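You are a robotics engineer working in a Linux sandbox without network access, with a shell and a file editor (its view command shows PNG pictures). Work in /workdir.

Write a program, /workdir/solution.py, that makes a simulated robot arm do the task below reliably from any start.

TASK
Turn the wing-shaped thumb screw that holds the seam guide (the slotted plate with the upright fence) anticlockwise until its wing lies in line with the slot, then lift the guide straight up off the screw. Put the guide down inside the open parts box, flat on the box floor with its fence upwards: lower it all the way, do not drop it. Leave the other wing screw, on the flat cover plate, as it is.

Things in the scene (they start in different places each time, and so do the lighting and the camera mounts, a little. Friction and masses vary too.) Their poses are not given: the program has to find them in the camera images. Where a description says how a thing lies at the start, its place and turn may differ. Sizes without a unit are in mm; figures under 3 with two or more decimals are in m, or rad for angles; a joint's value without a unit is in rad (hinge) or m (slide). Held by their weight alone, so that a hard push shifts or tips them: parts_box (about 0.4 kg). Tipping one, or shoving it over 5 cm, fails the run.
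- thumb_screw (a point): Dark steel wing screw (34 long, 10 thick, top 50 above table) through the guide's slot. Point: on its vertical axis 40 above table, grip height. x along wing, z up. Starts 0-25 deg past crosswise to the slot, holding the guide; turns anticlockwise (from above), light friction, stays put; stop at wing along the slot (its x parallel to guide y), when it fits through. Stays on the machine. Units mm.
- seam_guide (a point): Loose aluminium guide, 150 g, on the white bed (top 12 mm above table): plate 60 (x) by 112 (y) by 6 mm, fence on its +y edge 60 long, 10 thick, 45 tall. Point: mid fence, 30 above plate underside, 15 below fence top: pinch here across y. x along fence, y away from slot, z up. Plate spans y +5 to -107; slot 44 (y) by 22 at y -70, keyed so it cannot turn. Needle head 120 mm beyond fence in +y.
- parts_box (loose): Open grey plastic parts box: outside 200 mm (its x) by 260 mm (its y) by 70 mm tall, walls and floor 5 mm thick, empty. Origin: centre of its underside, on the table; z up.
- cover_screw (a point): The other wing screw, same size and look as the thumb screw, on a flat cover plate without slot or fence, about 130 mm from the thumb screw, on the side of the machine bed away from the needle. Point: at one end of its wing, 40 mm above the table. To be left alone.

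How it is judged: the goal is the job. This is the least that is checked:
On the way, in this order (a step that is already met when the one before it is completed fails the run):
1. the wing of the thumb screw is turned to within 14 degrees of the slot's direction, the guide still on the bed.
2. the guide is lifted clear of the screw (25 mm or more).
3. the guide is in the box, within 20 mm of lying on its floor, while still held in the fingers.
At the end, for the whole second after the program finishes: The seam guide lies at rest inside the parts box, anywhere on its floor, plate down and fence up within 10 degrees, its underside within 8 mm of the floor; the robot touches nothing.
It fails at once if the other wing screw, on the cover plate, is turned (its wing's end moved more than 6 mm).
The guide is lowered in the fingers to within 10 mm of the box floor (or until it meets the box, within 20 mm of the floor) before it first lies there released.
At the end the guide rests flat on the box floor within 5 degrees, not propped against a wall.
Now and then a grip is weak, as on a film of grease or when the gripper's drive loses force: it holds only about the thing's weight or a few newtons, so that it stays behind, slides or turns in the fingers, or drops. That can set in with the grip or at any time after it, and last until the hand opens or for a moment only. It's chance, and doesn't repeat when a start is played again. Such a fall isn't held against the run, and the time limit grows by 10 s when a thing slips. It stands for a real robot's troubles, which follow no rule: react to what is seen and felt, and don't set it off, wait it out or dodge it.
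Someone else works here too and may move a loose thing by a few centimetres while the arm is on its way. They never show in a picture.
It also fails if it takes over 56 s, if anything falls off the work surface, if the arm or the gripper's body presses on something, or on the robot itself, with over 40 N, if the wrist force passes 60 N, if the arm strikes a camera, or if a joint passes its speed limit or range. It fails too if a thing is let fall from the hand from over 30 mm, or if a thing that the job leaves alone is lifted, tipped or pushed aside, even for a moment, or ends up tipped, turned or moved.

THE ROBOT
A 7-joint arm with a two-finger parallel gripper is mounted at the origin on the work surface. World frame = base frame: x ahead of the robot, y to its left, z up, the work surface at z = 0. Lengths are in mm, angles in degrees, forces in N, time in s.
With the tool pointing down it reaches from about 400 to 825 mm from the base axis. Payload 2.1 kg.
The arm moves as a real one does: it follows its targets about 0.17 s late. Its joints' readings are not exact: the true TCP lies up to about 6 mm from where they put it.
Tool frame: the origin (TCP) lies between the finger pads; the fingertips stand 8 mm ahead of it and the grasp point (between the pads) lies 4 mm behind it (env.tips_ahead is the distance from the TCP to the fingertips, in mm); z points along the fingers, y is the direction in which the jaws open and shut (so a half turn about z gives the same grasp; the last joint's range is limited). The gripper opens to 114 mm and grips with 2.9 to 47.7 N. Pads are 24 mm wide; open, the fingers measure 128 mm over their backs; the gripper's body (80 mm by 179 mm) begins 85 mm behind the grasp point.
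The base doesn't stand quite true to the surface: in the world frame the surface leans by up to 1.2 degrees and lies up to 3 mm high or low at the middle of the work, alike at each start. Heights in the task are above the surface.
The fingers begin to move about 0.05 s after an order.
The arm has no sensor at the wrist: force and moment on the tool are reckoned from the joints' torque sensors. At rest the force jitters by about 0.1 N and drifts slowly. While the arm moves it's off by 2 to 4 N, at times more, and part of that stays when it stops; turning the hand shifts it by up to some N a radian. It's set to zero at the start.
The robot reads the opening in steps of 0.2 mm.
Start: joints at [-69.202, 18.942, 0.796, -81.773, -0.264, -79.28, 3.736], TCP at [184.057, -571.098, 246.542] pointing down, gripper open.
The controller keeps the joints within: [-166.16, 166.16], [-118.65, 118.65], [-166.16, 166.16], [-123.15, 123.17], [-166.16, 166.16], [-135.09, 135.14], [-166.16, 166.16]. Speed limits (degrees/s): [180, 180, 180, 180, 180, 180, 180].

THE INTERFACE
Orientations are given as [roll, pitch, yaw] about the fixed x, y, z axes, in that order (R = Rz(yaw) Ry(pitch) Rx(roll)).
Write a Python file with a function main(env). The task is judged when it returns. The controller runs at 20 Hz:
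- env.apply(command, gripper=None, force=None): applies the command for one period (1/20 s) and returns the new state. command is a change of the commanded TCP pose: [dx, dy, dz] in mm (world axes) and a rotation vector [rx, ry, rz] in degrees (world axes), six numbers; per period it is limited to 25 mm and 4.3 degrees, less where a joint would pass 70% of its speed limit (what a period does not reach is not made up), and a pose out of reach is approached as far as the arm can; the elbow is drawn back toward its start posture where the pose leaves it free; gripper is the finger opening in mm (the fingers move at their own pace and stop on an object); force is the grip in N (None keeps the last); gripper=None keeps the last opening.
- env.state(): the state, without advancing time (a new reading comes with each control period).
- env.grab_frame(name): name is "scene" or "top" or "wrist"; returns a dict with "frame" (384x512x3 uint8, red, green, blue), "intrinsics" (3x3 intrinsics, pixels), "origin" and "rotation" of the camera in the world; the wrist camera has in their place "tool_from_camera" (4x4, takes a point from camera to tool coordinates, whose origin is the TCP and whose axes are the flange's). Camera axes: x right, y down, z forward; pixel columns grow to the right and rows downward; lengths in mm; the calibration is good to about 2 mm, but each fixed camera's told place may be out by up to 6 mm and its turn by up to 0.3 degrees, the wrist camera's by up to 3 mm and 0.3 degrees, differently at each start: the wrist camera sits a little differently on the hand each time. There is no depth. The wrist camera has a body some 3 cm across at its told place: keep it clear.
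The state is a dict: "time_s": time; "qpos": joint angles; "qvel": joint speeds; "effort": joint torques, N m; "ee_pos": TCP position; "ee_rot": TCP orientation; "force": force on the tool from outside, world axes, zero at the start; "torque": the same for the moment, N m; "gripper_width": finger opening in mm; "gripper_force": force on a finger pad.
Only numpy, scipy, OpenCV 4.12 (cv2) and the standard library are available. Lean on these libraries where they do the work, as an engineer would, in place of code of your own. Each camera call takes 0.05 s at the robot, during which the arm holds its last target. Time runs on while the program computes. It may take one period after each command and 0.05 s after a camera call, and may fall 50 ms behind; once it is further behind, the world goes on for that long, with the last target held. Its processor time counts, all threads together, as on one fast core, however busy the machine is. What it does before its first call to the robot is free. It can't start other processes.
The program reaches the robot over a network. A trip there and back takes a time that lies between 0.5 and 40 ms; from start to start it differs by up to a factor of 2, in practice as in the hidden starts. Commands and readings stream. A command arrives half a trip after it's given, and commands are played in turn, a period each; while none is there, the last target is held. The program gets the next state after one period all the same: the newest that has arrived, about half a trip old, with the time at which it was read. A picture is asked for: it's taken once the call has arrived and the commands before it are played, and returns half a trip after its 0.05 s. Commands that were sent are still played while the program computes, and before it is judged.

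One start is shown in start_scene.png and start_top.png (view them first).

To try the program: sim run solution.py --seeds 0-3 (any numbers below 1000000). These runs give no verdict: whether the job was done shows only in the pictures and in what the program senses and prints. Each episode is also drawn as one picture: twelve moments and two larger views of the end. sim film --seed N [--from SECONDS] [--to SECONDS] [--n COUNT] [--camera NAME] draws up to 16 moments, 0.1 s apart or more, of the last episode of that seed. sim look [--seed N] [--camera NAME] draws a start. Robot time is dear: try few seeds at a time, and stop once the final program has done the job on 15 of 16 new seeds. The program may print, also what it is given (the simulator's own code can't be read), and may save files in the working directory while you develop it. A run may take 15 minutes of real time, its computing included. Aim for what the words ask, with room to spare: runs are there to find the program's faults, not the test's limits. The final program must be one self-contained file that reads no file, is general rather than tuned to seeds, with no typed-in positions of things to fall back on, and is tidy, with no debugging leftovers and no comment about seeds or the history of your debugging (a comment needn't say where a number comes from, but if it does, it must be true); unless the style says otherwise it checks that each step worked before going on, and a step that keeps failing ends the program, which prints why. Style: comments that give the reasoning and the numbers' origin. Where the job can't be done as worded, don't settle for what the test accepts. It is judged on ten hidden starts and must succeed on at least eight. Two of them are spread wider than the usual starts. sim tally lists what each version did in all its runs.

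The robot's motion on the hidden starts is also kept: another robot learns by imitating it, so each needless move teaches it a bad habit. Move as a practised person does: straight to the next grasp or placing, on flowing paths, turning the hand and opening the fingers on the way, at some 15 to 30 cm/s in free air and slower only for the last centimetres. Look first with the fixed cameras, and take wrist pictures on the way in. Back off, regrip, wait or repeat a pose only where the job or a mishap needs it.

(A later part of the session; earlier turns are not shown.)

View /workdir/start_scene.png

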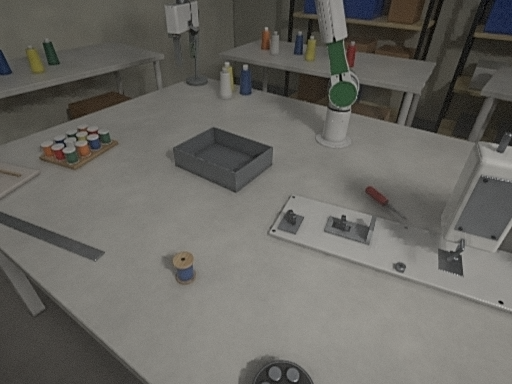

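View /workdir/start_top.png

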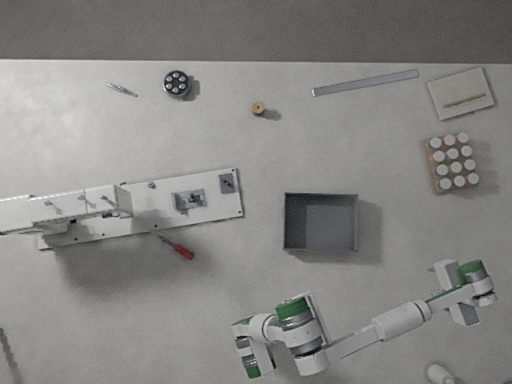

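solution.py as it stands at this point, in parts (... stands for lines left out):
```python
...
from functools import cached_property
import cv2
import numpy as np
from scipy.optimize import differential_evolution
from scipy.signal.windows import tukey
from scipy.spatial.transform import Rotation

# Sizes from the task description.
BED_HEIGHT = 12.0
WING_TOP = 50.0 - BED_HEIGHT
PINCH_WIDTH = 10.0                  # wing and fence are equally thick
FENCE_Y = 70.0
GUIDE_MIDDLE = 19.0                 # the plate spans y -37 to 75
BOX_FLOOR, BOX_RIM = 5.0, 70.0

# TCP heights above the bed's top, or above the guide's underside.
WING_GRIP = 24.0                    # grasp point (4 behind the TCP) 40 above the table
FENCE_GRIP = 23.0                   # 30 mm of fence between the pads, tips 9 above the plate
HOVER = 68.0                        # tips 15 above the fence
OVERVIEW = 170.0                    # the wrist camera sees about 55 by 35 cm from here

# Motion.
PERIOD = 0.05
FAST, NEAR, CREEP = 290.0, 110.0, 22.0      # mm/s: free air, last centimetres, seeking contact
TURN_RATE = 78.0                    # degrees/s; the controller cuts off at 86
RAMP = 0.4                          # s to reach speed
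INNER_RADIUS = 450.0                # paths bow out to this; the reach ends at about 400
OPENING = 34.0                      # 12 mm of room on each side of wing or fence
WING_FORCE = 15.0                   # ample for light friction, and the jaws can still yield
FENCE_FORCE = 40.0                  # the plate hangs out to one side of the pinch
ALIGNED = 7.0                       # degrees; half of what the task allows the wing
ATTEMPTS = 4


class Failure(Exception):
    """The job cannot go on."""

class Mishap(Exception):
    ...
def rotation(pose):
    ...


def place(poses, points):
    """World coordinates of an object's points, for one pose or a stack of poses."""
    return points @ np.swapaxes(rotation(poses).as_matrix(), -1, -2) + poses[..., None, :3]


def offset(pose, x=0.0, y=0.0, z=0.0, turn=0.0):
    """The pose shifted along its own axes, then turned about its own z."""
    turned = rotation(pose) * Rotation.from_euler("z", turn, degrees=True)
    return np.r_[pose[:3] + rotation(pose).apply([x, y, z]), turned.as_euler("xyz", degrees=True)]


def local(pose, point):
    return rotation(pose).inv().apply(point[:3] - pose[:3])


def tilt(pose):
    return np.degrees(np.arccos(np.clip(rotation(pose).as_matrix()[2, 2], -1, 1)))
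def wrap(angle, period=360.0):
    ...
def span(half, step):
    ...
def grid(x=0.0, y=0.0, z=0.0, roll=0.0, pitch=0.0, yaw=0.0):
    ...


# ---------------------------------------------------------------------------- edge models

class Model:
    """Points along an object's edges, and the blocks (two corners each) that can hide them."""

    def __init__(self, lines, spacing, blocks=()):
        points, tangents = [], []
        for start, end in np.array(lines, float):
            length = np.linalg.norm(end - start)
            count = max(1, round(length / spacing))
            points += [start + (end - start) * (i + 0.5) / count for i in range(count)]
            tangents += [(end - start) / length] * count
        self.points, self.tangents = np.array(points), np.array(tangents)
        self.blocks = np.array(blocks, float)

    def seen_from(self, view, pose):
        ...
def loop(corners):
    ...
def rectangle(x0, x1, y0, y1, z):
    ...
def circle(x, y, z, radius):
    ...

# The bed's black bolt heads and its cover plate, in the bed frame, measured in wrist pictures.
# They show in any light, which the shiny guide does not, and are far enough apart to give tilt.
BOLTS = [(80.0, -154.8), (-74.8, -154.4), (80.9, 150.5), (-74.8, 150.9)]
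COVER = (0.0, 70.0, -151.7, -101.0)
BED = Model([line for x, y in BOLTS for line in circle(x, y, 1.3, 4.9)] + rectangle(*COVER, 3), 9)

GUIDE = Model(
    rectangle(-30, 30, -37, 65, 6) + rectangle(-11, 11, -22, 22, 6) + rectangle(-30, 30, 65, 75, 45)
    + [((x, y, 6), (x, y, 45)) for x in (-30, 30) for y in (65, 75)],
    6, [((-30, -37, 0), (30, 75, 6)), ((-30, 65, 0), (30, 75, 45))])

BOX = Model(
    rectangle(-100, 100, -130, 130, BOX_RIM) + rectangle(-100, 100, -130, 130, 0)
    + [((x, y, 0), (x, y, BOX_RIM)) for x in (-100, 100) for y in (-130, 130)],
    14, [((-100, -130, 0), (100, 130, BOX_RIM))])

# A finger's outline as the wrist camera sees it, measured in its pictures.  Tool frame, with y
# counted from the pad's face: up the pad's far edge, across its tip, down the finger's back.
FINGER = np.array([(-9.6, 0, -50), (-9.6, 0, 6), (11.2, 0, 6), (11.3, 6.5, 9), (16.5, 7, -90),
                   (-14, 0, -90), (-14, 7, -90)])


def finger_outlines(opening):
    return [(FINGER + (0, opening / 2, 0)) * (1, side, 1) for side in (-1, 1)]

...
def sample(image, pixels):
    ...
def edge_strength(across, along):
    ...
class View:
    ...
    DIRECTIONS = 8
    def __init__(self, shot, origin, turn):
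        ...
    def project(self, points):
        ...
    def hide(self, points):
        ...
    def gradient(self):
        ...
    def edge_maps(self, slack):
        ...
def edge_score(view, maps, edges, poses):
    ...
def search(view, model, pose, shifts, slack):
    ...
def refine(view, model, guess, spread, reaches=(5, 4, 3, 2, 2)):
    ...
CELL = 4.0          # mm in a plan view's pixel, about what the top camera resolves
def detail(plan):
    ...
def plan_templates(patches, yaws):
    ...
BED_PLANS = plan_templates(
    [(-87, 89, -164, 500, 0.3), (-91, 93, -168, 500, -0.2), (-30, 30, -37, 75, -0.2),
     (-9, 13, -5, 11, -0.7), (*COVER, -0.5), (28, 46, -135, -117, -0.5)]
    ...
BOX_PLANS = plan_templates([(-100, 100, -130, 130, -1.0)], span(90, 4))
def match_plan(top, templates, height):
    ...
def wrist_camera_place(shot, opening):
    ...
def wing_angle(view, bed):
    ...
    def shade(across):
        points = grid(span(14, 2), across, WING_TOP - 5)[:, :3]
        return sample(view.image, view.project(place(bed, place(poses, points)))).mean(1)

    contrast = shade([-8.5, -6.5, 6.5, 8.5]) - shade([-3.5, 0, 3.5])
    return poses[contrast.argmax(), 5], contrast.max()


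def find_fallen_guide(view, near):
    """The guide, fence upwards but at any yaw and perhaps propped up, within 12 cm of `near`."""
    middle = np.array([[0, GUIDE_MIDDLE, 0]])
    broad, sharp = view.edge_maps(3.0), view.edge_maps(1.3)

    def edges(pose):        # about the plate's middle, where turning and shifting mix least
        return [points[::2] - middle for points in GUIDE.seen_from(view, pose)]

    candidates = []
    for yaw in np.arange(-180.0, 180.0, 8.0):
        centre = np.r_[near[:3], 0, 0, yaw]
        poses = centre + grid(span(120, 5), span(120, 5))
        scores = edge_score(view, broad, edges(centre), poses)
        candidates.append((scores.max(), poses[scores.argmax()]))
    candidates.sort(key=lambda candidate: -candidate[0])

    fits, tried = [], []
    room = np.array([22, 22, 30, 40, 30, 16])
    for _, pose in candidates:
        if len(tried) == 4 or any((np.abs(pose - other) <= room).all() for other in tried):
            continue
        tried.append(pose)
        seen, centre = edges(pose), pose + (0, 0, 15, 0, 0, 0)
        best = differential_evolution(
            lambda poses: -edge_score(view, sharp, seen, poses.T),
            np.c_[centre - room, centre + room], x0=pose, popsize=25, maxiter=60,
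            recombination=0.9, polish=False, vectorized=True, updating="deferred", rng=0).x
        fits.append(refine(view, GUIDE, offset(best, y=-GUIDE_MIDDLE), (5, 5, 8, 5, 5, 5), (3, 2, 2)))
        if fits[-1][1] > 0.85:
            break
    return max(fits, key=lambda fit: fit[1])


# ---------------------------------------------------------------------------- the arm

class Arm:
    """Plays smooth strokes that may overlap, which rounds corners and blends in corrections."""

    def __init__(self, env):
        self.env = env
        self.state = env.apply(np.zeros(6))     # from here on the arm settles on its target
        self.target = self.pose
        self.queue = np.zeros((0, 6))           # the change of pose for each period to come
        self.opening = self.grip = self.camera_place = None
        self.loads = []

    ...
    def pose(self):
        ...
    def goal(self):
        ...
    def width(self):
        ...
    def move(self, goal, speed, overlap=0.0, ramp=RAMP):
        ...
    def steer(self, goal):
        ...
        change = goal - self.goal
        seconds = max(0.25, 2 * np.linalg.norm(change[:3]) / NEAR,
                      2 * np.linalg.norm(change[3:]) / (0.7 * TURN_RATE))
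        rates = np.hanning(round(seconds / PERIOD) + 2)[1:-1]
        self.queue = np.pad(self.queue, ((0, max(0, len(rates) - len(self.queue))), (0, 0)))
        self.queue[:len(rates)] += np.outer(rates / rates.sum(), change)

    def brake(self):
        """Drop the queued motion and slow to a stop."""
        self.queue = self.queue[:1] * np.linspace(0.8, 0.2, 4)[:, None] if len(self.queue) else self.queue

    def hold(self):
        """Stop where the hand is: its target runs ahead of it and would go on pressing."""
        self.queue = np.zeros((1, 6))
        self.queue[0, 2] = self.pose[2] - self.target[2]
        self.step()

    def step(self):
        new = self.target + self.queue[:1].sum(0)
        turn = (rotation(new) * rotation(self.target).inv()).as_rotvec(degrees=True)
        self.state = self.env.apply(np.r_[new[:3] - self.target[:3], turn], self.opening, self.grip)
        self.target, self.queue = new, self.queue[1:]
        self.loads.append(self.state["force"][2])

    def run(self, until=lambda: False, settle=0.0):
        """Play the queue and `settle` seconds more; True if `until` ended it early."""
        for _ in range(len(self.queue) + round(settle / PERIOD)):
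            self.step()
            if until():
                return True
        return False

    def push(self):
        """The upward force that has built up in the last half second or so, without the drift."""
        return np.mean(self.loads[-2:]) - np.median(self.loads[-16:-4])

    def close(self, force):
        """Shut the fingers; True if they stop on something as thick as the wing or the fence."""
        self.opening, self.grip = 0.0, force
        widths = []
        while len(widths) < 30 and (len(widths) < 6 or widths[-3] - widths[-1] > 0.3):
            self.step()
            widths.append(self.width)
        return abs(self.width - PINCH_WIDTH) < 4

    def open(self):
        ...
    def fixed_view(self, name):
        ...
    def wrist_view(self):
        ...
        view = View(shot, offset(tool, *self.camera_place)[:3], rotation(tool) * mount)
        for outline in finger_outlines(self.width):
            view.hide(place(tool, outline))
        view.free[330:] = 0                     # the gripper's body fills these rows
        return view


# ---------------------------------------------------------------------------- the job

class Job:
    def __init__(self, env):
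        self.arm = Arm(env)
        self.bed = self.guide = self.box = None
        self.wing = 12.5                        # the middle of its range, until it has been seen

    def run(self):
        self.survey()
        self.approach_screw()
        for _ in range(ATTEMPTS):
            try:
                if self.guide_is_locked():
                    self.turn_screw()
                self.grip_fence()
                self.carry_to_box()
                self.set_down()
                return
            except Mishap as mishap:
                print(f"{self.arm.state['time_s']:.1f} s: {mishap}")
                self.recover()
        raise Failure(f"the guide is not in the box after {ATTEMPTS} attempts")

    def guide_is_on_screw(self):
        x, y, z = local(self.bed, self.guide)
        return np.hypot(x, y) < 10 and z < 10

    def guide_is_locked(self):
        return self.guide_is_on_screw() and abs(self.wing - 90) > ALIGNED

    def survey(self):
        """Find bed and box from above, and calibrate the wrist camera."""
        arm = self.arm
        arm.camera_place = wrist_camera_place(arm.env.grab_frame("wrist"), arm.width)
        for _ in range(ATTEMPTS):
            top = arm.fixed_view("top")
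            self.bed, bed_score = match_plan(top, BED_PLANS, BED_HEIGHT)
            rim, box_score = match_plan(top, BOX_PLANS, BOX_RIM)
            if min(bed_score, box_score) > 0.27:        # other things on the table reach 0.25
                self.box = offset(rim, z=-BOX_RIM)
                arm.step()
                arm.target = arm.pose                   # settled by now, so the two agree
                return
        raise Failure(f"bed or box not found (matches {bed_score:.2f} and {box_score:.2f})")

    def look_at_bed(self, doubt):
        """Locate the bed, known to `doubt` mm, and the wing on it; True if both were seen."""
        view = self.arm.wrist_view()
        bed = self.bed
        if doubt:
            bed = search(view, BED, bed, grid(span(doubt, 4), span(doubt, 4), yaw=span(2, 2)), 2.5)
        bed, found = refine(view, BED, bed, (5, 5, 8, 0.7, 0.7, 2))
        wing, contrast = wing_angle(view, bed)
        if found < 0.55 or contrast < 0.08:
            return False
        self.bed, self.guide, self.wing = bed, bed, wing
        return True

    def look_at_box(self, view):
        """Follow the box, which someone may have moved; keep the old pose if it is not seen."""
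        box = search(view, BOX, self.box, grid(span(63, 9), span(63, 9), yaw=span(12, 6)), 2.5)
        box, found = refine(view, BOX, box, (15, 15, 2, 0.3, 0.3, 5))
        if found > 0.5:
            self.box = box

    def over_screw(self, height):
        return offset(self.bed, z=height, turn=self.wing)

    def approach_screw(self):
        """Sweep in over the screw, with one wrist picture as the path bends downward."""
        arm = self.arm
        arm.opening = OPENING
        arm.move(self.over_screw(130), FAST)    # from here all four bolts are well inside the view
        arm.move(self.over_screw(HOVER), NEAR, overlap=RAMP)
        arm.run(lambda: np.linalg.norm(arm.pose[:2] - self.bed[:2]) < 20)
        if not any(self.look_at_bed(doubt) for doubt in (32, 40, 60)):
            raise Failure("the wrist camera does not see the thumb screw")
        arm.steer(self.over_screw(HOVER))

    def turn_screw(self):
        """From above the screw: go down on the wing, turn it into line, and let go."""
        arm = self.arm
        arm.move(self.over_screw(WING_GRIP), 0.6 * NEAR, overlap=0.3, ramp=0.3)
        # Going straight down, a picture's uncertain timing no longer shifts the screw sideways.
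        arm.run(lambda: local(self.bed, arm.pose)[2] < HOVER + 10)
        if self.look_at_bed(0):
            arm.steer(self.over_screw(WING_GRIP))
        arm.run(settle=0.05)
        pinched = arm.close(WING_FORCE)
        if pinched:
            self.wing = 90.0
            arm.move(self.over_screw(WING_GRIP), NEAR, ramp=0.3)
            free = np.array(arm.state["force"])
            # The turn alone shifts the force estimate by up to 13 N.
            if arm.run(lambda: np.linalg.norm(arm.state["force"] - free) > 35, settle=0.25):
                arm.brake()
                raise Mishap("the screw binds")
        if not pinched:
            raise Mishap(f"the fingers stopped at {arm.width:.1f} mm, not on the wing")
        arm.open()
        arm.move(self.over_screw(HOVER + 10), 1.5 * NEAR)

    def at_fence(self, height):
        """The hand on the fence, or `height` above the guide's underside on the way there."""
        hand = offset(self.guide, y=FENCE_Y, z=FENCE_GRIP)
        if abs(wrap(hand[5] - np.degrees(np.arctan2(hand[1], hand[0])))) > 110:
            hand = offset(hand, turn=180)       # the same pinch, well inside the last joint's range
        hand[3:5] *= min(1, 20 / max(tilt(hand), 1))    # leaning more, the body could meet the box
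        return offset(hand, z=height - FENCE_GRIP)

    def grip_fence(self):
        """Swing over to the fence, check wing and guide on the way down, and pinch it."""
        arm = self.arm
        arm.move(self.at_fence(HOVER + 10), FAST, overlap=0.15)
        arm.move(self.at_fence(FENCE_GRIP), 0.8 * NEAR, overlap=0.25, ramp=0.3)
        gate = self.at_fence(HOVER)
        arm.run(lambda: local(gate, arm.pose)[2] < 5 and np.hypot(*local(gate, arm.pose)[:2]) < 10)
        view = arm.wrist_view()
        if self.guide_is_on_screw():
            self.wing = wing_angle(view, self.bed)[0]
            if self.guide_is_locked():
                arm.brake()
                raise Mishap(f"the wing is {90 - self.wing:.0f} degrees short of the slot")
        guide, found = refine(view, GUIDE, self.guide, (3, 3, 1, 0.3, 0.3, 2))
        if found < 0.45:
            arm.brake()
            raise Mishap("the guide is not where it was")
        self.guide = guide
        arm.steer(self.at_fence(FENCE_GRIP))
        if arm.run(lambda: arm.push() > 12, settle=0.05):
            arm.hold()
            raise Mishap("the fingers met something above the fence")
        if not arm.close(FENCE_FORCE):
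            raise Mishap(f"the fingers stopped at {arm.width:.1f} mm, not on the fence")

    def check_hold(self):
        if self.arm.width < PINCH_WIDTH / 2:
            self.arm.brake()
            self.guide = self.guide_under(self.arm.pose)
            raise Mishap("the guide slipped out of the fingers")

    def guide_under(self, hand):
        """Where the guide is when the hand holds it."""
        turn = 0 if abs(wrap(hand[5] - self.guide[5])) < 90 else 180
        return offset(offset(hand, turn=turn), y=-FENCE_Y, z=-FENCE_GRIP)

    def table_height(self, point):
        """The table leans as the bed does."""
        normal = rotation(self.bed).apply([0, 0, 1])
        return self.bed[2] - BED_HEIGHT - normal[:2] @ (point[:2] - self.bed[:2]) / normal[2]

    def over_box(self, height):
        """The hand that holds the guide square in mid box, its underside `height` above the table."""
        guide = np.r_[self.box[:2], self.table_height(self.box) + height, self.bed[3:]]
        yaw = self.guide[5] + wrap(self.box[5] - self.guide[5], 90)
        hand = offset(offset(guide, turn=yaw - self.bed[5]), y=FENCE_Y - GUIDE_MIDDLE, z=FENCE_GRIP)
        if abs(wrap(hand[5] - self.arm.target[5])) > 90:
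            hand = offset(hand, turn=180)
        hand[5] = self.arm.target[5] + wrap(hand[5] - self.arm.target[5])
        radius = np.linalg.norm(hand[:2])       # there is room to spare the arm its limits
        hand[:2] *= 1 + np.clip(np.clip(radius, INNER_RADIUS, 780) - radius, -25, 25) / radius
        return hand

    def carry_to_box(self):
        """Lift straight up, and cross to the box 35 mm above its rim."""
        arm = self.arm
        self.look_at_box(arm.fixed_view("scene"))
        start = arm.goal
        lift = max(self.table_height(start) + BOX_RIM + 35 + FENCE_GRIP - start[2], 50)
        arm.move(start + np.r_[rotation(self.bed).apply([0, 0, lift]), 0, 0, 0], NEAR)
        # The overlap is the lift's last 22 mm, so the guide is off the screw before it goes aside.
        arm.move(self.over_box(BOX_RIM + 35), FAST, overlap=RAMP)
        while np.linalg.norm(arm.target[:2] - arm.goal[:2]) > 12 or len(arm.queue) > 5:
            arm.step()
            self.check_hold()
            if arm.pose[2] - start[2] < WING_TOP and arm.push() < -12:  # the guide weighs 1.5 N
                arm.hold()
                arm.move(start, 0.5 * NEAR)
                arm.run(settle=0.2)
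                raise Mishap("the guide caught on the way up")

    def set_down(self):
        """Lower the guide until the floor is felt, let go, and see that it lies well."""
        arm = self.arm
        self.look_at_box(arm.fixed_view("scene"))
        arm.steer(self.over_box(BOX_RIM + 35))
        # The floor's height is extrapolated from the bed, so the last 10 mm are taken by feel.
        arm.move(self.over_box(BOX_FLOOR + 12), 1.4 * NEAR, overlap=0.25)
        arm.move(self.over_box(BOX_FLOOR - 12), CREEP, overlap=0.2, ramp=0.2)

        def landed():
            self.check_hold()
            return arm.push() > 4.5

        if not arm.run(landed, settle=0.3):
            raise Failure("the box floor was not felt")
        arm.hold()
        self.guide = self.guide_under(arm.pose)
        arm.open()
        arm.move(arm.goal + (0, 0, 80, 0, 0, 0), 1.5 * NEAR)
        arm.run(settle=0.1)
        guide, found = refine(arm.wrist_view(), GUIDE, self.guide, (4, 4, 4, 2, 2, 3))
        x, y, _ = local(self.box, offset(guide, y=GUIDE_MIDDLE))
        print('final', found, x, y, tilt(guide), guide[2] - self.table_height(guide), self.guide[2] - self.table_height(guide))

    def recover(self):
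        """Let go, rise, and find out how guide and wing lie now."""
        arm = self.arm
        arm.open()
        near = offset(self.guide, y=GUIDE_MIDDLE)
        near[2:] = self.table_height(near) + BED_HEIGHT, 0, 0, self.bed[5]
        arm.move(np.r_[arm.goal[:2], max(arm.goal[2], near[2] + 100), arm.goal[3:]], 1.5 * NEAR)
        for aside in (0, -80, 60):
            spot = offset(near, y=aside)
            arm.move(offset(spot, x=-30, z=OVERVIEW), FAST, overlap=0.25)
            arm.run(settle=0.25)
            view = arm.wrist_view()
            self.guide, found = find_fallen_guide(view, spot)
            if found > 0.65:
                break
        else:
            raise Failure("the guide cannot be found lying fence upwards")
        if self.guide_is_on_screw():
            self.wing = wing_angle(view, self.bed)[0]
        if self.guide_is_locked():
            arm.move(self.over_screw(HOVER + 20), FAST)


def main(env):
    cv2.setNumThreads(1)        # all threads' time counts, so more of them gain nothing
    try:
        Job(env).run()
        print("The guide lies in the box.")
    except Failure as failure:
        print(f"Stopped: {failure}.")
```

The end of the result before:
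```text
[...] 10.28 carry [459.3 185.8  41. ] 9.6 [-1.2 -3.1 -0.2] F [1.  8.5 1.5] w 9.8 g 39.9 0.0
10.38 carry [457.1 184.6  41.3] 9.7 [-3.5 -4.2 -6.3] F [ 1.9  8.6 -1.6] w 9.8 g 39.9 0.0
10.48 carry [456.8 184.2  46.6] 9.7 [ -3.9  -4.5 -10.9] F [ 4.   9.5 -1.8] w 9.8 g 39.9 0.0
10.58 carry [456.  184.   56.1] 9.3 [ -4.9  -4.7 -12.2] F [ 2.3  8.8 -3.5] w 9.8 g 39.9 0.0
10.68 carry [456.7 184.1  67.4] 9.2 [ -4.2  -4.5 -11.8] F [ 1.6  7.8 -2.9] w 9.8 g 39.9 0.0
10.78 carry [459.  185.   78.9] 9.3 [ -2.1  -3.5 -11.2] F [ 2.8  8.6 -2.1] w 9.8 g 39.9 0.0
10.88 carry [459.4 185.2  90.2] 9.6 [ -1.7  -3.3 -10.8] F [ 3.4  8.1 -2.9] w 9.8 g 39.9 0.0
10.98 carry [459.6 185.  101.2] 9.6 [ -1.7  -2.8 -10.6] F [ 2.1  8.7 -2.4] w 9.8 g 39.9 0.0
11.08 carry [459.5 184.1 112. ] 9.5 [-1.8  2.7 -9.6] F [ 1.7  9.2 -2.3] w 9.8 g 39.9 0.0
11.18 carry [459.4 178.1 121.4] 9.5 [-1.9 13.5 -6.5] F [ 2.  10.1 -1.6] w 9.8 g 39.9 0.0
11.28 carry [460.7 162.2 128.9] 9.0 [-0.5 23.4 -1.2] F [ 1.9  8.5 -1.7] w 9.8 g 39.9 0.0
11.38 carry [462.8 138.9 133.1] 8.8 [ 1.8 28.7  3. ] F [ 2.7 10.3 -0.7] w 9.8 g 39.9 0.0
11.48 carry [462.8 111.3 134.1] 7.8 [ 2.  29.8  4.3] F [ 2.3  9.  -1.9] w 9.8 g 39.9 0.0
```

```bash
cd /workdir; cat > ed.py <<'E'
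s=open('solution.py').read()
def rep(a,b):
    global s
    assert s.count(a)==1,a
    s=s.replace(a,b)
def between(a,b,new):
    global s
    i=s.index(a);j=s.index(b,i);s=s[:i]+new+s[j:]
rep('''BOX_FLOOR, BOX_RIM = 5.0, 70.0
''','''BOX_FLOOR, BOX_RIM = 5.0, 70.0
ARM_START = np.array([184.057, -571.098, 246.542])
''')
between('def offset(','def local(','''def compose(pose, inner):
    """The pose that is `inner` in the frame of `pose`."""
    return np.r_[pose[:3] + rotation(pose).apply(inner[:3]),
                 (rotation(pose) * rotation(inner)).as_euler("xyz", degrees=True)]


def inverse(pose):
    back = rotation(pose).inv()
    return np.r_[-back.apply(pose[:3]), back.as_euler("xyz", degrees=True)]


def offset(pose, x=0.0, y=0.0, z=0.0, turn=0.0):
    """The pose shifted along its own axes, then turned about its own z."""
    return compose(pose, np.array([x, y, z, 0, 0, turn]))


''')
rep('''# A finger's outline as the wrist camera sees it, measured in its pictures.  Tool frame, with y
# counted from the pad's face: up the pad's far edge, across its tip, down the finger's back.
''','''# A finger's outline, measured in wrist pictures of the open hand.  Tool frame, with y counted
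# from the pad's face: along the pad's far edge, across its tip, up the finger's back, its root.
''')
rep('''    def __init__(self, lines, spacing, blocks=()):''','''    def __init__(self, lines, spacing, blocks=(), origin=(0, 0, 0)):''')
rep('''np.array(points), np.array(tangents)
        self.blocks = np.array(blocks, float)''','''np.array(points) - origin, np.array(tangents)
        self.blocks = np.reshape(blocks, (-1, 2, 3)) - origin''')
between('GUIDE = Model(','BOX = Model(','''GUIDE_LINES = (rectangle(-30, 30, -37, 65, 6) + rectangle(-11, 11, -22, 22, 6)
               + rectangle(-30, 30, 65, 75, 45)
               + [((x, y, 6), (x, y, 45)) for x in (-30, 30) for y in (65, 75)])
GUIDE_BLOCKS = [((-30, -37, 0), (30, 75, 6)), ((-30, 65, 0), (30, 75, 45))]
GUIDE = Model(GUIDE_LINES, 6, GUIDE_BLOCKS)
# The same about the pinch, where it pivots in the fingers, and a sparser one for wide searches.
GUIDE_AT_PINCH = Model(GUIDE_LINES, 6, GUIDE_BLOCKS, (0, FENCE_Y, FENCE_GRIP))
GUIDE_AT_MIDDLE = Model(GUIDE_LINES, 11, GUIDE_BLOCKS, (0, GUIDE_MIDDLE, 0))

''')
between('def find_fallen_guide','# ---------------------------------------------------------------------------- the arm','''def find_fallen_guide(view, near):
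    """The guide, fence upwards but at any yaw and perhaps propped up, within 12 cm of `near`."""
    broad, sharp = view.edge_maps(3.0), view.edge_maps(1.3)
    candidates = []
    for yaw in np.arange(-180.0, 180.0, 8.0):
        centre = np.r_[near[:3], 0, 0, yaw]
        poses = centre + grid(span(120, 6), span(120, 6))
        scores = edge_score(view, broad, GUIDE_AT_MIDDLE.seen_from(view, centre), poses)
        candidates.append((scores.max(), poses[scores.argmax()]))
    candidates.sort(key=lambda candidate: -candidate[0])

    fits, tried = [], []
    room = np.array([22, 22, 30, 40, 30, 16])
    for _, pose in candidates:
        if len(tried) == 4 or any((np.abs(pose - other) <= room).all() for other in tried):
            continue
        tried.append(pose)
        edges, centre = GUIDE_AT_MIDDLE.seen_from(view, pose), pose + (0, 0, 15, 0, 0, 0)
        best = differential_evolution(
            lambda poses: -edge_score(view, sharp, edges, poses.T),
            np.c_[centre - room, centre + room], x0=pose, popsize=25, maxiter=60,
            recombination=0.9, polish=False, vectorized=True, updating="deferred", rng=0).x
        fits.append(refine(view, GUIDE, offset(best, y=-GUIDE_MIDDLE), (5, 5, 8, 5, 5, 5), (3, 2, 2)))
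        if fits[-1][1] > 0.85:
            break
    return max(fits, key=lambda fit: fit[1])


''')
rep('''        self.state = env.apply(np.zeros(6))     # from here on the arm settles on its target
        self.target = self.pose
''','''        self.state = env.state()
        # Commands add up from the stated start pose; the resting arm reads some 4 mm off it.
        self.target = self.pose
        if np.linalg.norm(self.pose[:3] - ARM_START) < 10:
            self.target[:5] = *ARM_START, 0, 0
''')
between('    def brake(self)','    def run(self, until','''    def brake(self):
        """Drop the queued motion and slow to a stop."""
        self.queue = np.outer([0.8, 0.6, 0.4, 0.2], self.queue[:1].sum(0))

    def hold(self):
        """Stop at the hand's height: its target runs ahead of it and would go on pressing."""
        self.queue = np.array([[0, 0, np.clip(self.pose[2] - self.target[2], -24, 24), 0, 0, 0]])
        self.step()

    def hurry(self):
        """Make the next step up to 0.6 period longer, within the controller's limits.

        A picture holds the target for a good period; doing this before and after it keeps the
        arm, which smooths what it is told, from stumbling.
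        """
        if len(self.queue) > 2:
            largest = np.linalg.norm(self.queue[:2].reshape(2, 2, 3), axis=2).max(0)
            extra = np.clip(np.min((24.5, 4.2) / (largest + 1e-9)) - 1, 0, 0.6) * self.queue[1:]
            self.queue[1:] -= extra
            self.queue[:-1] += extra

    def step(self):
        new = self.target + self.queue[:1].sum(0)
        turn = (rotation(new) * rotation(self.target).inv()).as_rotvec(degrees=True)
        self.state = self.env.apply(np.r_[new[:3] - self.target[:3], turn], self.opening, self.grip)
        self.target, self.queue = new, self.queue[1:]
        self.loads.append(self.state["force"][2])

''')
between('    def close(self','# ---------------------------------------------------------------------------- the job','''    def pinch(self, force):
        """Shut the fingers, which must stop on something as thick as the wing or the fence."""
        self.opening, self.grip = 0.0, force
        widths = []
        while len(widths) < 30 and (len(widths) < 6 or widths[-2] - widths[-1] > 0.3):
            self.step()
            widths.append(self.width)
        if not PINCH_WIDTH - 3 < self.width < PINCH_WIDTH + 8:
            raise Mishap(f"the fingers shut to {self.width:.1f} mm, not {PINCH_WIDTH:.0f}")

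    def open(self):
        self.opening = OPENING
        if not self.run(lambda: self.width > OPENING - 12, settle=1.5):
            raise Failure("the fingers do not open")

    def fixed_view(self, name):
        shot = self.env.grab_frame(name)
        return View(shot, shot["origin"], Rotation.from_euler("xyz", shot["rotation"], degrees=True))

    def wrist_view(self):
        """A wrist picture with the gripper masked, and the hand's pose when it was taken."""
        self.hurry()
        self.step()
        before, began = self.pose, self.state["time_s"]
        shot = self.env.grab_frame("wrist")
        self.state = self.env.state()
        self.hurry()
        # The picture is a period older than the reading that comes back with it.
        share = 1 - PERIOD / max(self.state["time_s"] - began, PERIOD)
        hand = before + share * wrap(self.pose - before)
        tool = hand + (0, 0, 0, 180, 0, 0)
        mount = Rotation.from_matrix(np.array(shot["tool_from_camera"])[:3, :3])
        view = View(shot, offset(tool, *self.camera_place)[:3], rotation(tool) * mount)
        for outline in finger_outlines(self.width):
            view.hide(place(tool, outline))
        view.free[330:] = 0                     # the gripper's body fills these rows
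        return view, hand


''')
between('class Job:','def main(env)','''class Job:
    def __init__(self, env):
        self.arm = Arm(env)
        self.bed = self.box = None
        self.guide = None                       # where it last lay
        self.wing = 12.5                        # the middle of its range, until it has been seen
        self.held = None                        # the guide's pinch point in the hand frame
        self.lost_at = None                     # where the guide last left the fingers

    def run(self):
        self.survey()
        self.approach_screw()
        for attempt in range(ATTEMPTS):
            try:
                if attempt:
                    self.recover()
                if self.guide_is_locked():
                    self.turn_screw()
                self.grip_fence()
                self.carry_to_box()
                self.set_down()
                return
            except Mishap as mishap:
                print(f"At {self.arm.state['time_s']:.1f} s {mishap}.")
                self.arm.brake()
        raise Failure(f"the guide is not in the box after {ATTEMPTS} attempts")

    # What is known of the scene.

    def table_height(self, point):
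        """The table leans as the bed does."""
        normal = rotation(self.bed).apply([0, 0, 1])
        return self.bed[2] - BED_HEIGHT - normal[:2] @ (point[:2] - self.bed[:2]) / normal[2]

    def level(self, point, height, yaw):
        """A pose parallel to the table and `height` above it."""
        pose = np.r_[point[:2], self.table_height(point) + height, self.bed[3:]]
        return offset(pose, turn=yaw - self.bed[5])

    def guide_is_on_screw(self):
        x, y, z = local(self.bed, self.guide)
        return np.hypot(x, y) < 12 and z < WING_TOP - 10

    def guide_is_locked(self):
        return self.guide_is_on_screw() and abs(self.wing - 90) > ALIGNED

    def guide_is_in_box(self):
        """Flat on the floor, by the task's 5 degrees and 8 mm."""
        middle = offset(self.guide, y=GUIDE_MIDDLE)
        x, y, _ = local(self.box, middle)
        return (abs(x) < 80 and abs(y) < 110 and tilt(compose(inverse(self.bed), middle)) < 5
                and middle[2] - self.table_height(middle) < BOX_FLOOR + 8)

    # Looking.

    def survey(self):
        """Find bed and box from above, and calibrate the wrist camera."""
        arm = self.arm
        arm.camera_place = wrist_camera_place(arm.env.grab_frame("wrist"), arm.width)
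        for _ in range(ATTEMPTS):
            top = arm.fixed_view("top")
            self.bed, bed_score = match_plan(top, BED_PLANS, BED_HEIGHT)
            rim, box_score = match_plan(top, BOX_PLANS, BOX_RIM)
            if min(bed_score, box_score) > 0.25:        # true matches score 0.35 to 0.7
                self.box = offset(rim, z=-BOX_RIM)
                return
        raise Failure(f"bed or box not found (matches {bed_score:.2f} and {box_score:.2f})")

    def look_at_bed(self, doubt):
        """Locate the bed, known to `doubt` mm, and the wing on it; True if both were seen."""
        view, _ = self.arm.wrist_view()
        bed = self.bed
        if doubt:
            bed = search(view, BED, bed, grid(span(doubt, 4), span(doubt, 4), yaw=span(2, 2)), 2.5)
        bed, found = refine(view, BED, bed, (5, 5, 8, 0.7, 0.7, 2))
        wing, contrast = wing_angle(view, bed)
        if found < 0.55 or contrast < 0.08:
            return False
        self.bed, self.guide, self.wing = bed, bed, wing
        return True

    def look_at_box(self, view):
        """Follow the box, which someone may have moved.  Returns how far it has gone."""
        box = self.level(self.box, 0, self.box[5])
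        box = search(view, BOX, box, grid(span(64, 8), span(64, 8), yaw=span(12, 6)), 3)
        box, found = refine(view, BOX, box, (15, 15, 2, 0.3, 0.3, 5))
        before = self.box
        if found > 0.6:         # if not, the old place will do: the guide has 65 mm to spare
            self.box = box
        return np.linalg.norm(self.box[:2] - before[:2])

    def look_at_hold(self, view, hand):
        """True if the guide has slid or swung in the fingers, which updates `held`."""
        droop = np.degrees(np.arctan(max(self.arm.width - PINCH_WIDTH, 0) / 10))    # jaws pried apart
        poses = self.held * (0, 0, 0, 0, 0, 1) + grid(
            x=span(8, 4), z=np.arange(-30, 4, 3), roll=np.arange(0, droop + 1, 5), pitch=span(30, 6))
        pinch = compose(hand, self.held)
        edges = GUIDE_AT_PINCH.seen_from(view, pinch)
        world = np.c_[place(hand, poses[:, :3]),
                      (rotation(hand) * rotation(poses)).as_euler("xyz", degrees=True)]
        scores = edge_score(view, view.edge_maps(1.8), edges, np.vstack([world, pinch]))
        if scores.max() < 1.35 * scores[-1]:
            return False
        self.held = poses[scores.argmax()]
        print(f"At {self.arm.state['time_s']:.1f} s the guide has shifted in the fingers.")
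        return True

    # Where the hand goes.

    def over_screw(self, height):
        return offset(self.bed, z=height, turn=self.wing)

    def over_fence(self, height):
        """The hand on its line of approach to the fence, `height` above the guide's underside."""
        hand = offset(self.guide, y=FENCE_Y, z=FENCE_GRIP)
        if abs(wrap(hand[5] - self.bed[5])) > 90:
            hand = offset(hand, turn=180)       # the same pinch, well inside the last joint's range
        return offset(upright(hand), z=height - FENCE_GRIP)

    def over_box(self, height):
        """The hand that holds the guide square in mid box, its underside `height` above the table."""
        yaw = self.guide[5] + wrap(self.box[5] - self.guide[5], 90)
        pinch = offset(self.level(self.box, height, yaw), y=FENCE_Y - GUIDE_MIDDLE, z=FENCE_GRIP)
        hand = upright(compose(pinch, inverse(self.held)))
        radius = np.linalg.norm(hand[:2])       # the box has room to spare the arm its limits
        hand[:2] *= 1 + np.clip(np.clip(radius, INNER_RADIUS, 780) - radius, -25, 25) / radius
        return hand

    # The steps.  Each leaves its last stroke queued, for the next one to flow out of.

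    def approach_screw(self):
        """Sweep in over the screw, with a wrist picture early enough to bend the path's end."""
        arm = self.arm
        arm.opening = OPENING
        arm.move(self.over_screw(115), FAST)    # from here all four bolts are well inside the view
        for distance, doubt in ((130, 32), (40, 40), (10, 60)):
            arm.run(lambda: np.linalg.norm(arm.pose[:2] - self.bed[:2]) < distance, settle=0.3)
            if self.look_at_bed(doubt):
                arm.steer(self.over_screw(115))
                return
        raise Failure("the wrist camera does not see the thumb screw")

    def turn_screw(self):
        """From above the screw: go down on the wing, turn it into line, and let go."""
        arm = self.arm
        arm.move(self.over_screw(WING_GRIP), NEAR, overlap=0.3)
        arm.run(lambda: local(self.bed, arm.pose)[2] < HOVER + 25)
        if self.look_at_bed(0):
            arm.steer(self.over_screw(WING_GRIP))
        self.descend_and_pinch(WING_FORCE)

        arm.move(offset(self.bed, z=WING_GRIP, turn=90), NEAR, ramp=0.3)
        unloaded = np.array(arm.state["force"])     # the turn alone shifts this by up to 13 N
        if arm.run(lambda: np.linalg.norm(arm.state["force"] - unloaded) > 35, settle=0.15):
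            raise Mishap("the screw binds")
        if arm.width > PINCH_WIDTH + 3:         # 24 mm pads gape by 3 mm if the wing lags 7 degrees
            raise Mishap("the wing has not followed the fingers")
        self.wing = 90.0
        arm.open()
        arm.move(self.over_screw(HOVER + 15), BRISK)

    def descend_and_pinch(self, force):
        arm = self.arm
        if arm.run(lambda: arm.push() > 12, settle=0.05):
            arm.hold()
            raise Mishap("the fingers met something on the way down")
        arm.pinch(force)

    def grip_fence(self):
        """Swing over to the fence, check wing and guide on the way down, and pinch it."""
        arm = self.arm
        gate = self.over_fence(HOVER + 15)
        arm.move(gate, FAST, overlap=0.25)
        arm.move(self.over_fence(FENCE_GRIP), 0.8 * NEAR, overlap=0.25, ramp=0.3)
        arm.run(lambda: local(gate, arm.target)[2] < -12 and np.hypot(*local(gate, arm.pose)[:2]) < 12)
        view, _ = arm.wrist_view()
        if self.guide_is_on_screw():
            self.wing = wing_angle(view, self.bed)[0]
            if self.guide_is_locked():
                raise Mishap(f"the wing is {abs(90 - self.wing):.0f} degrees off the slot")
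        lean = 0.3 if tilt(self.guide) < 4 else 4       # a propped guide's pose is less sure
        guide, found = refine(view, GUIDE, self.guide, (3, 3, 1 + lean, lean, lean, 2))
        if found < 0.45:
            raise Mishap("the guide is not where it was")
        self.guide = guide
        arm.steer(self.over_fence(FENCE_GRIP))
        self.descend_and_pinch(FENCE_FORCE)
        self.held = np.r_[np.zeros(5), 0 if abs(wrap(arm.pose[5] - guide[5])) < 90 else 180]

    def check_hold(self):
        self.lost_at = offset(compose(self.arm.pose, self.held), y=-FENCE_Y, z=-FENCE_GRIP)
        if self.arm.width < PINCH_WIDTH / 2:
            raise Mishap("the guide slipped out of the fingers")

    def carry_to_box(self):
        """Lift straight up, and cross to the box 35 mm above its rim: more than the guide can slide."""
        arm = self.arm
        self.look_at_box(arm.fixed_view("scene"))
        height = 35 + (0 if self.guide_is_in_box() else BOX_RIM)
        start = arm.goal
        lift = max(self.table_height(start) + height + FENCE_GRIP - start[2], 25)
        arm.move(start + np.r_[rotation(self.bed).apply([0, 0, lift]), 0, 0, 0], NEAR)
        # The overlap is the lift's last 22 mm, so the guide is off the screw before it goes aside.
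        arm.move(self.over_box(height), FAST, overlap=RAMP)

        def lifted():
            self.check_hold()
            if arm.push() < -14:                # the guide weighs 1.5 N
                arm.hold()
                arm.move(start, 0.5 * NEAR)
                arm.run(lambda: arm.state["force"][2] > resting + 8, settle=0.2)
                arm.hold()
                raise Mishap("the guide caught on the way up")
            return arm.pose[2] - start[2] > 0.7 * lift

        def arrived():
            self.check_hold()
            return len(arm.queue) <= 8

        resting = np.median(arm.loads[-16:])
        for stage in (lifted, arrived):
            arm.run(stage)
            view, hand = arm.wrist_view()
            self.check_hold()
            shifted = self.look_at_hold(view, hand)
            if (stage is arrived and self.look_at_box(view) > 15) or shifted:
                arm.steer(self.over_box(height))

    def set_down(self):
        """Lower the guide until the floor is felt, let go, and see that it lies well."""
        arm = self.arm

        def down_to(height):
            return np.r_[arm.goal[:2], self.over_box(height)[2], arm.goal[3:]]

        def landed():
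            self.check_hold()
            return arm.push() > 4.5             # moving, the estimate wanders by about 2 N

        # The floor's height is extrapolated from the bed, so the last centimetre goes by feel.
        arm.move(down_to(BOX_FLOOR + 10), BRISK, overlap=0.25)
        arm.move(down_to(BOX_FLOOR - 12), CREEP, overlap=0.2, ramp=0.2)
        # A weak grip lets the fence ride up unfelt; the stroke's end is then past the floor too.
        arm.run(landed, settle=0.2)
        arm.hold()
        arm.open()
        arm.move(offset(arm.goal, z=80), BRISK)
        arm.run()
        view, _ = arm.wrist_view()
        guide = self.level(self.lost_at, BOX_FLOOR, self.lost_at[5])
        guide = search(view, GUIDE, guide, grid(span(15, 3), span(15, 3), yaw=span(6, 3)), 1.8)
        guide, found = refine(view, GUIDE, guide, (4, 4, 3, 1, 1, 3))
        if found > 0.6:
            self.guide = guide
        if found <= 0.6 or not self.guide_is_in_box():
            raise Mishap("the guide does not lie flat in the box")

    def recover(self):
        """Let go, rise, and find out how guide and wing lie now."""
        arm = self.arm
        arm.open()
        rise = self.table_height(arm.goal) + BED_HEIGHT + HOVER + 20 - arm.goal[2]
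        arm.move(offset(arm.goal, z=max(rise, 0)), BRISK, overlap=0.2)
        arm.run(settle=0.15)
        view, _ = arm.wrist_view()
        # Most often it has stayed behind, so look where it lay before searching widely.
        guide = search(view, GUIDE, self.guide, grid(span(9, 3), span(9, 3), yaw=span(9, 3)), 1.8)
        guide, found = refine(view, GUIDE, guide, (3, 3, 2, 1, 1, 3))
        if found < 0.75:
            guide, view = self.seek_guide()
        self.guide = guide
        if self.guide_is_on_screw():
            self.wing = wing_angle(view, self.bed)[0]
        if self.guide_is_locked():
            arm.move(self.over_screw(HOVER + 30), FAST)

    def seek_guide(self):
        """Search from higher up, where the guide was lost and to either side along the bed."""
        arm = self.arm
        middle = offset(self.guide if self.lost_at is None else self.lost_at, y=GUIDE_MIDDLE)
        near = self.level(middle, BED_HEIGHT, self.bed[5])
        for aside in (-20, -100, 60):
            # No nearer to the needle head than when gripping the fence.
            spot = offset(near, y=min(aside, FENCE_Y - local(self.bed, near)[1]))
            arm.move(offset(spot, x=-30, z=OVERVIEW), FAST)     # 30 back, to see past the fingers
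            arm.run(settle=0.1)
            view, _ = arm.wrist_view()
            guide, found = find_fallen_guide(view, spot)
            # One picture tells tilt poorly, so lying flat is believed if it fits about as well.
            for height in (0, BOX_FLOOR, BED_HEIGHT):
                flat, flat_found = refine(view, GUIDE, self.level(guide, height, guide[5]),
                                          (5, 5, 2, 0.3, 0.3, 3), (8, 6, 4, 3, 2, 2))
                if flat_found > found - (0.07 if tilt(guide) > 2 else 0):
                    guide, found = flat, flat_found
            if found > 0.68:
                return guide, view
        raise Failure("the guide cannot be found lying fence upwards")


''')
rep('''def wrap(''','''def upright(hand):
    """The hand leaning no more than 25 degrees, which keeps its body above the box's walls."""
    return np.r_[hand[:3], hand[3:5] * min(1, 25 / max(tilt(hand), 1)), hand[5]]


def wrap(''')
rep('''FAST, NEAR, CREEP = 290.0, 110.0, 22.0      # mm/s: free air, last centimetres, seeking contact''','''FAST, BRISK = 290.0, 160.0          # mm/s in free air: across, and up or down
NEAR, CREEP = 110.0, 22.0           # mm/s for the last centimetres, and when feeling for contact''')
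rep("ALIGNED = 7.0                       # degrees; half of what the task allows the wing","ALIGNED = 9.0                       # degrees; the task allows 14, and a picture may be 4 out")
open('solution.py','w').write(s)
E
python3 ed.py; cat solution.py tail.py > dev.py; sim run dev.py --seeds 2-7
```

```text
seed 2: ran (16.43 s, 0.27 s of it while the program computed)
  peaks (forces smoothed over 0.04 s; joint_speed as a share of its limit): {'wrist_N': 10.59, 'joint_speed': 0.44}; upsets: ['parts_box was moved 19 mm at 11.8 s']
  printed:
       fing [-4.7  1.1 -0.  -0.   0.   0. ] 0.99
    approach_screw 0.23
       BED [550.4  48.3  12.3   0.3   0.2 -10.1] 0.94
       wing -1 0.48
    turn_screw 2.79
       BED [549.1  47.8  11.6   0.2   0.7 -10.1] 0.98
       wing 3 0.81
    grip_fence 6.45
       wing 89 0.62
       GUIDE [549.1  49.2  10.7   0.4   0.9 -10.3] 0.92
    carry_to_box 9.62
       BOX [ 529.1 -277.6   -8.5    1.1    0.2   -1.7] 0.96
       BOX [ 541.8 -303.3   -4.6    0.3    0.6   -1.9] 0.86
    set_down 11.97
       GUIDE [ 541.8 -322.8    0.6    0.2    0.5   -2. ] 1.0
    DONE
    key 279164
seed 3: ran (16.18 s, 0.17 s of it while the program computed)
  peaks (forces smoothed over 0.04 s; joint_speed as a share of its limit): {'wrist_N': 15.02, 'joint_speed': 0.44}; upsets: ['parts_box was moved 25 mm at 0.9 s']
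  printed:
       fing [-2.2  1.  -2.7 -0.   0.  -0. ] 0.91
    approach_screw 0.23
       BED [552.6  24.3  11.2   0.7   0.3   1.2] 0.94
       wing 5 0.49
    turn_screw 2.69
       BED [552.   24.7  10.7   0.7   0.7   1.2] 0.98
       wing 5 0.80
    grip_fence 6.15
       wing 90 0.65
       GUIDE [550.2  24.1  10.6   0.7   0.7   1.1] 0.87
    carry_to_box 9.32
       BOX [ 412.1 -397.4   -7.5    1.     0.4   -1.6] 0.96
       BOX [ 403.7 -404.2   -4.5    0.7   -0.1   -2.1] 0.96
    set_down 11.97
       GUIDE [ 411.9 -416.3   -1.1    0.6    0.1   -2.2] 0.98
    DONE
    key 292201
seed 4: ran (16.84 s, 0.17 s of it while the program computed)
  peaks (forces smoothed over 0.04 s; joint_speed as a share of its limit): {'wrist_N': 14.49, 'joint_speed': 0.42}
  printed:
       fing [-2.   1.   2.1  0.   0.  -0. ] 1.0
    approach_screw 0.24
       BED [676.  126.8  11.8   0.5   0.4 -10. ] 0.94
       wing 3 0.41
    turn_screw 3.26
       BED [674.5 124.9  12.4   0.4   0.8 -10.1] 0.88
       wing 5 0.72
    grip_fence 6.72
       wing 89 0.41
       GUIDE [674.7 124.2  11.2   0.4   0.7 -10.1] 0.8
    carry_to_box 9.88
       BOX [ 512.3 -247.9   -3.4    1.     0.5   -1.3] 0.98
       BOX [ 505.3 -255.5   -1.1    0.5    0.8   -0.3] 0.71
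    set_down 12.47
       GUIDE [ 513.4 -266.4    2.3    0.8    0.8   -1. ] 0.97
    DONE
    key 268771
seed 5: ran (31.11 s, 0.17 s of it while the program computed)
  peaks (forces smoothed over 0.04 s; joint_speed as a share of its limit): {'wrist_N': 21.1, 'joint_speed': 0.68}
  printed:
       fing [-0.2  1.8  0.2 -0.   0.   0. ] 0.98
    approach_screw 0.23
       BED [603.5  69.5  11.6   0.4   0.2  -5.6] 1.01
       wing 67 0.35
    turn_screw 2.95
       BED [600.4  69.8   9.   -0.1  -0.2  -5.4] 0.96
       wing 88 0.30
    At 5.9 s the fingers met something on the way down.
    recover 5.87
       GUIDE [599.5  67.7  11.9   0.2   0.3  -5.9] 0.92
       wing 111 0.31
    turn_screw 6.83
       BED [599.6  69.8   8.6  -0.4   0.3  -5.6] 0.9
       wing 107 0.32
    At 8.3 s the fingers met something on the way down.
    recover 8.34
       GUIDE [599.3  68.   10.8   0.7   0.2  -6.5] 0.94
       wing 141 0.32
    turn_screw 9.3
       BED [600.8  69.9   8.7  -0.6   1.1  -6. ] 0.83
       wing -23 0.31
    At 15.8 s the fingers shut to 19.6 mm, not 10.
    recover 15.82
       GUIDE [600.9  68.2  11.5   0.8   0.9  -4.3] 0.92
       wing -1 0.65
    turn_screw 16.98
       BED [601.8  69.4  10.2  -0.6   0.7  -5.8] 0.79
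       wing -2 0.62
    grip_fence 20.55
       wing 84 0.60
       GUIDE [599.9  67.4  10.5  -0.3   0.7  -5.4] 0.83
    carry_to_box 23.71
       BOX [ 558.4 -371.7   -2.7    0.4    0.3   -1.4] 0.96
       BOX [ 558.  -380.5    3.2   -0.4    0.8   -1.7] 0.56
    set_down 26.29
       GUIDE [ 559.3 -391.5    3.2   -1.3   -0.2   -1.2] 0.91
    DONE
    key 277550
seed 6: ran (16.6 s, 0.17 s of it while the program computed)
  peaks (forces smoothed over 0.04 s; joint_speed as a share of its limit): {'wrist_N': 12.26, 'joint_speed': 0.43}
  printed:
       fing [-2.7  1.8 -2.6 -0.   0.  -0. ] 1.0
    approach_screw 0.23
       BED [615.9  59.5  11.7   0.7   0.5  -3.6] 0.95
       wing 5 0.49
    turn_screw 3.0
       BED [615.6  59.4  11.2   0.7   0.9  -3.6] 0.88
       wing 8 1.00
    grip_fence 6.42
       wing 88 0.47
       GUIDE [617.3  60.5  11.4   0.6   0.9  -3.5] 0.9
    carry_to_box 9.58
       BOX [ 480.5 -392.6   -7.3    1.1    0.7  -11. ] 0.96
       BOX [ 471.9 -393.6   -4.5    0.3    0.9  -11.6] 0.9
    set_down 12.32
       GUIDE [ 477.2 -410.9   -1.     0.4    0.9  -11.2] 0.98
    DONE
    key 304737
seed 7: ran (19.37 s, 0.12 s of it while the program computed)
  peaks (forces smoothed over 0.04 s; joint_speed as a share of its limit): {'wrist_N': 16.73, 'joint_speed': 0.43}
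  printed:
       fing [-2.7  0.2 -0.8 -0.   0.  -0. ] 1.0
    approach_screw 0.24
       BED [636.9 228.2  12.4  -0.1  -0.   -6.5] 0.94
       wing 92 0.60
    grip_fence 3.46
       wing 31 0.54
    At 7.8 s the wing is 59 degrees off the slot.
    recover 7.83
       GUIDE [635.5 228.7  13.6   0.4   0.5  -6.7] 0.94
       wing 30 0.49
    turn_screw 8.64
       BED [636.5 227.2  13.6   0.2   1.5  -6.6] 0.96
       wing 20 0.77
    grip_fence 12.11
       wing -20 0.43
    At 14.3 s the wing is 110 degrees off the slot.
    recover 14.27
       GUIDE [635.6 229.   14.6   0.7   1.3  -6.9] 0.9
       wing -20 0.39
    turn_screw 15.07
       BED [636.3 226.9  13.9   0.2   1.6  -6.8] 0.99
       wing -21 0.39
    At 16.4 s the fingers met something on the way down.
    recover 16.44
       GUIDE [636.5 229.3  15.    0.2   0.6  -6.8] 0.92
       wing 91 0.48
    grip_fence 17.41
       wing -26 0.38
    At 18.1 s the wing is 116 degrees off the slot.
    FAIL the guide is not in the box after 4 attempts
    key 264324
seed 2 drawn, picture: /workdir/pics/film_13_2.png
seed 3 drawn, picture: /workdir/pics/film_13_3.png
seed 4 drawn, picture: /workdir/pics/film_13_4.png
seed 5 drawn, picture: /workdir/pics/film_13_5.png
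seed 6 drawn, picture: /workdir/pics/film_13_6.png
seed 7 drawn, picture: /workdir/pics/film_13_7.png
6 run
```

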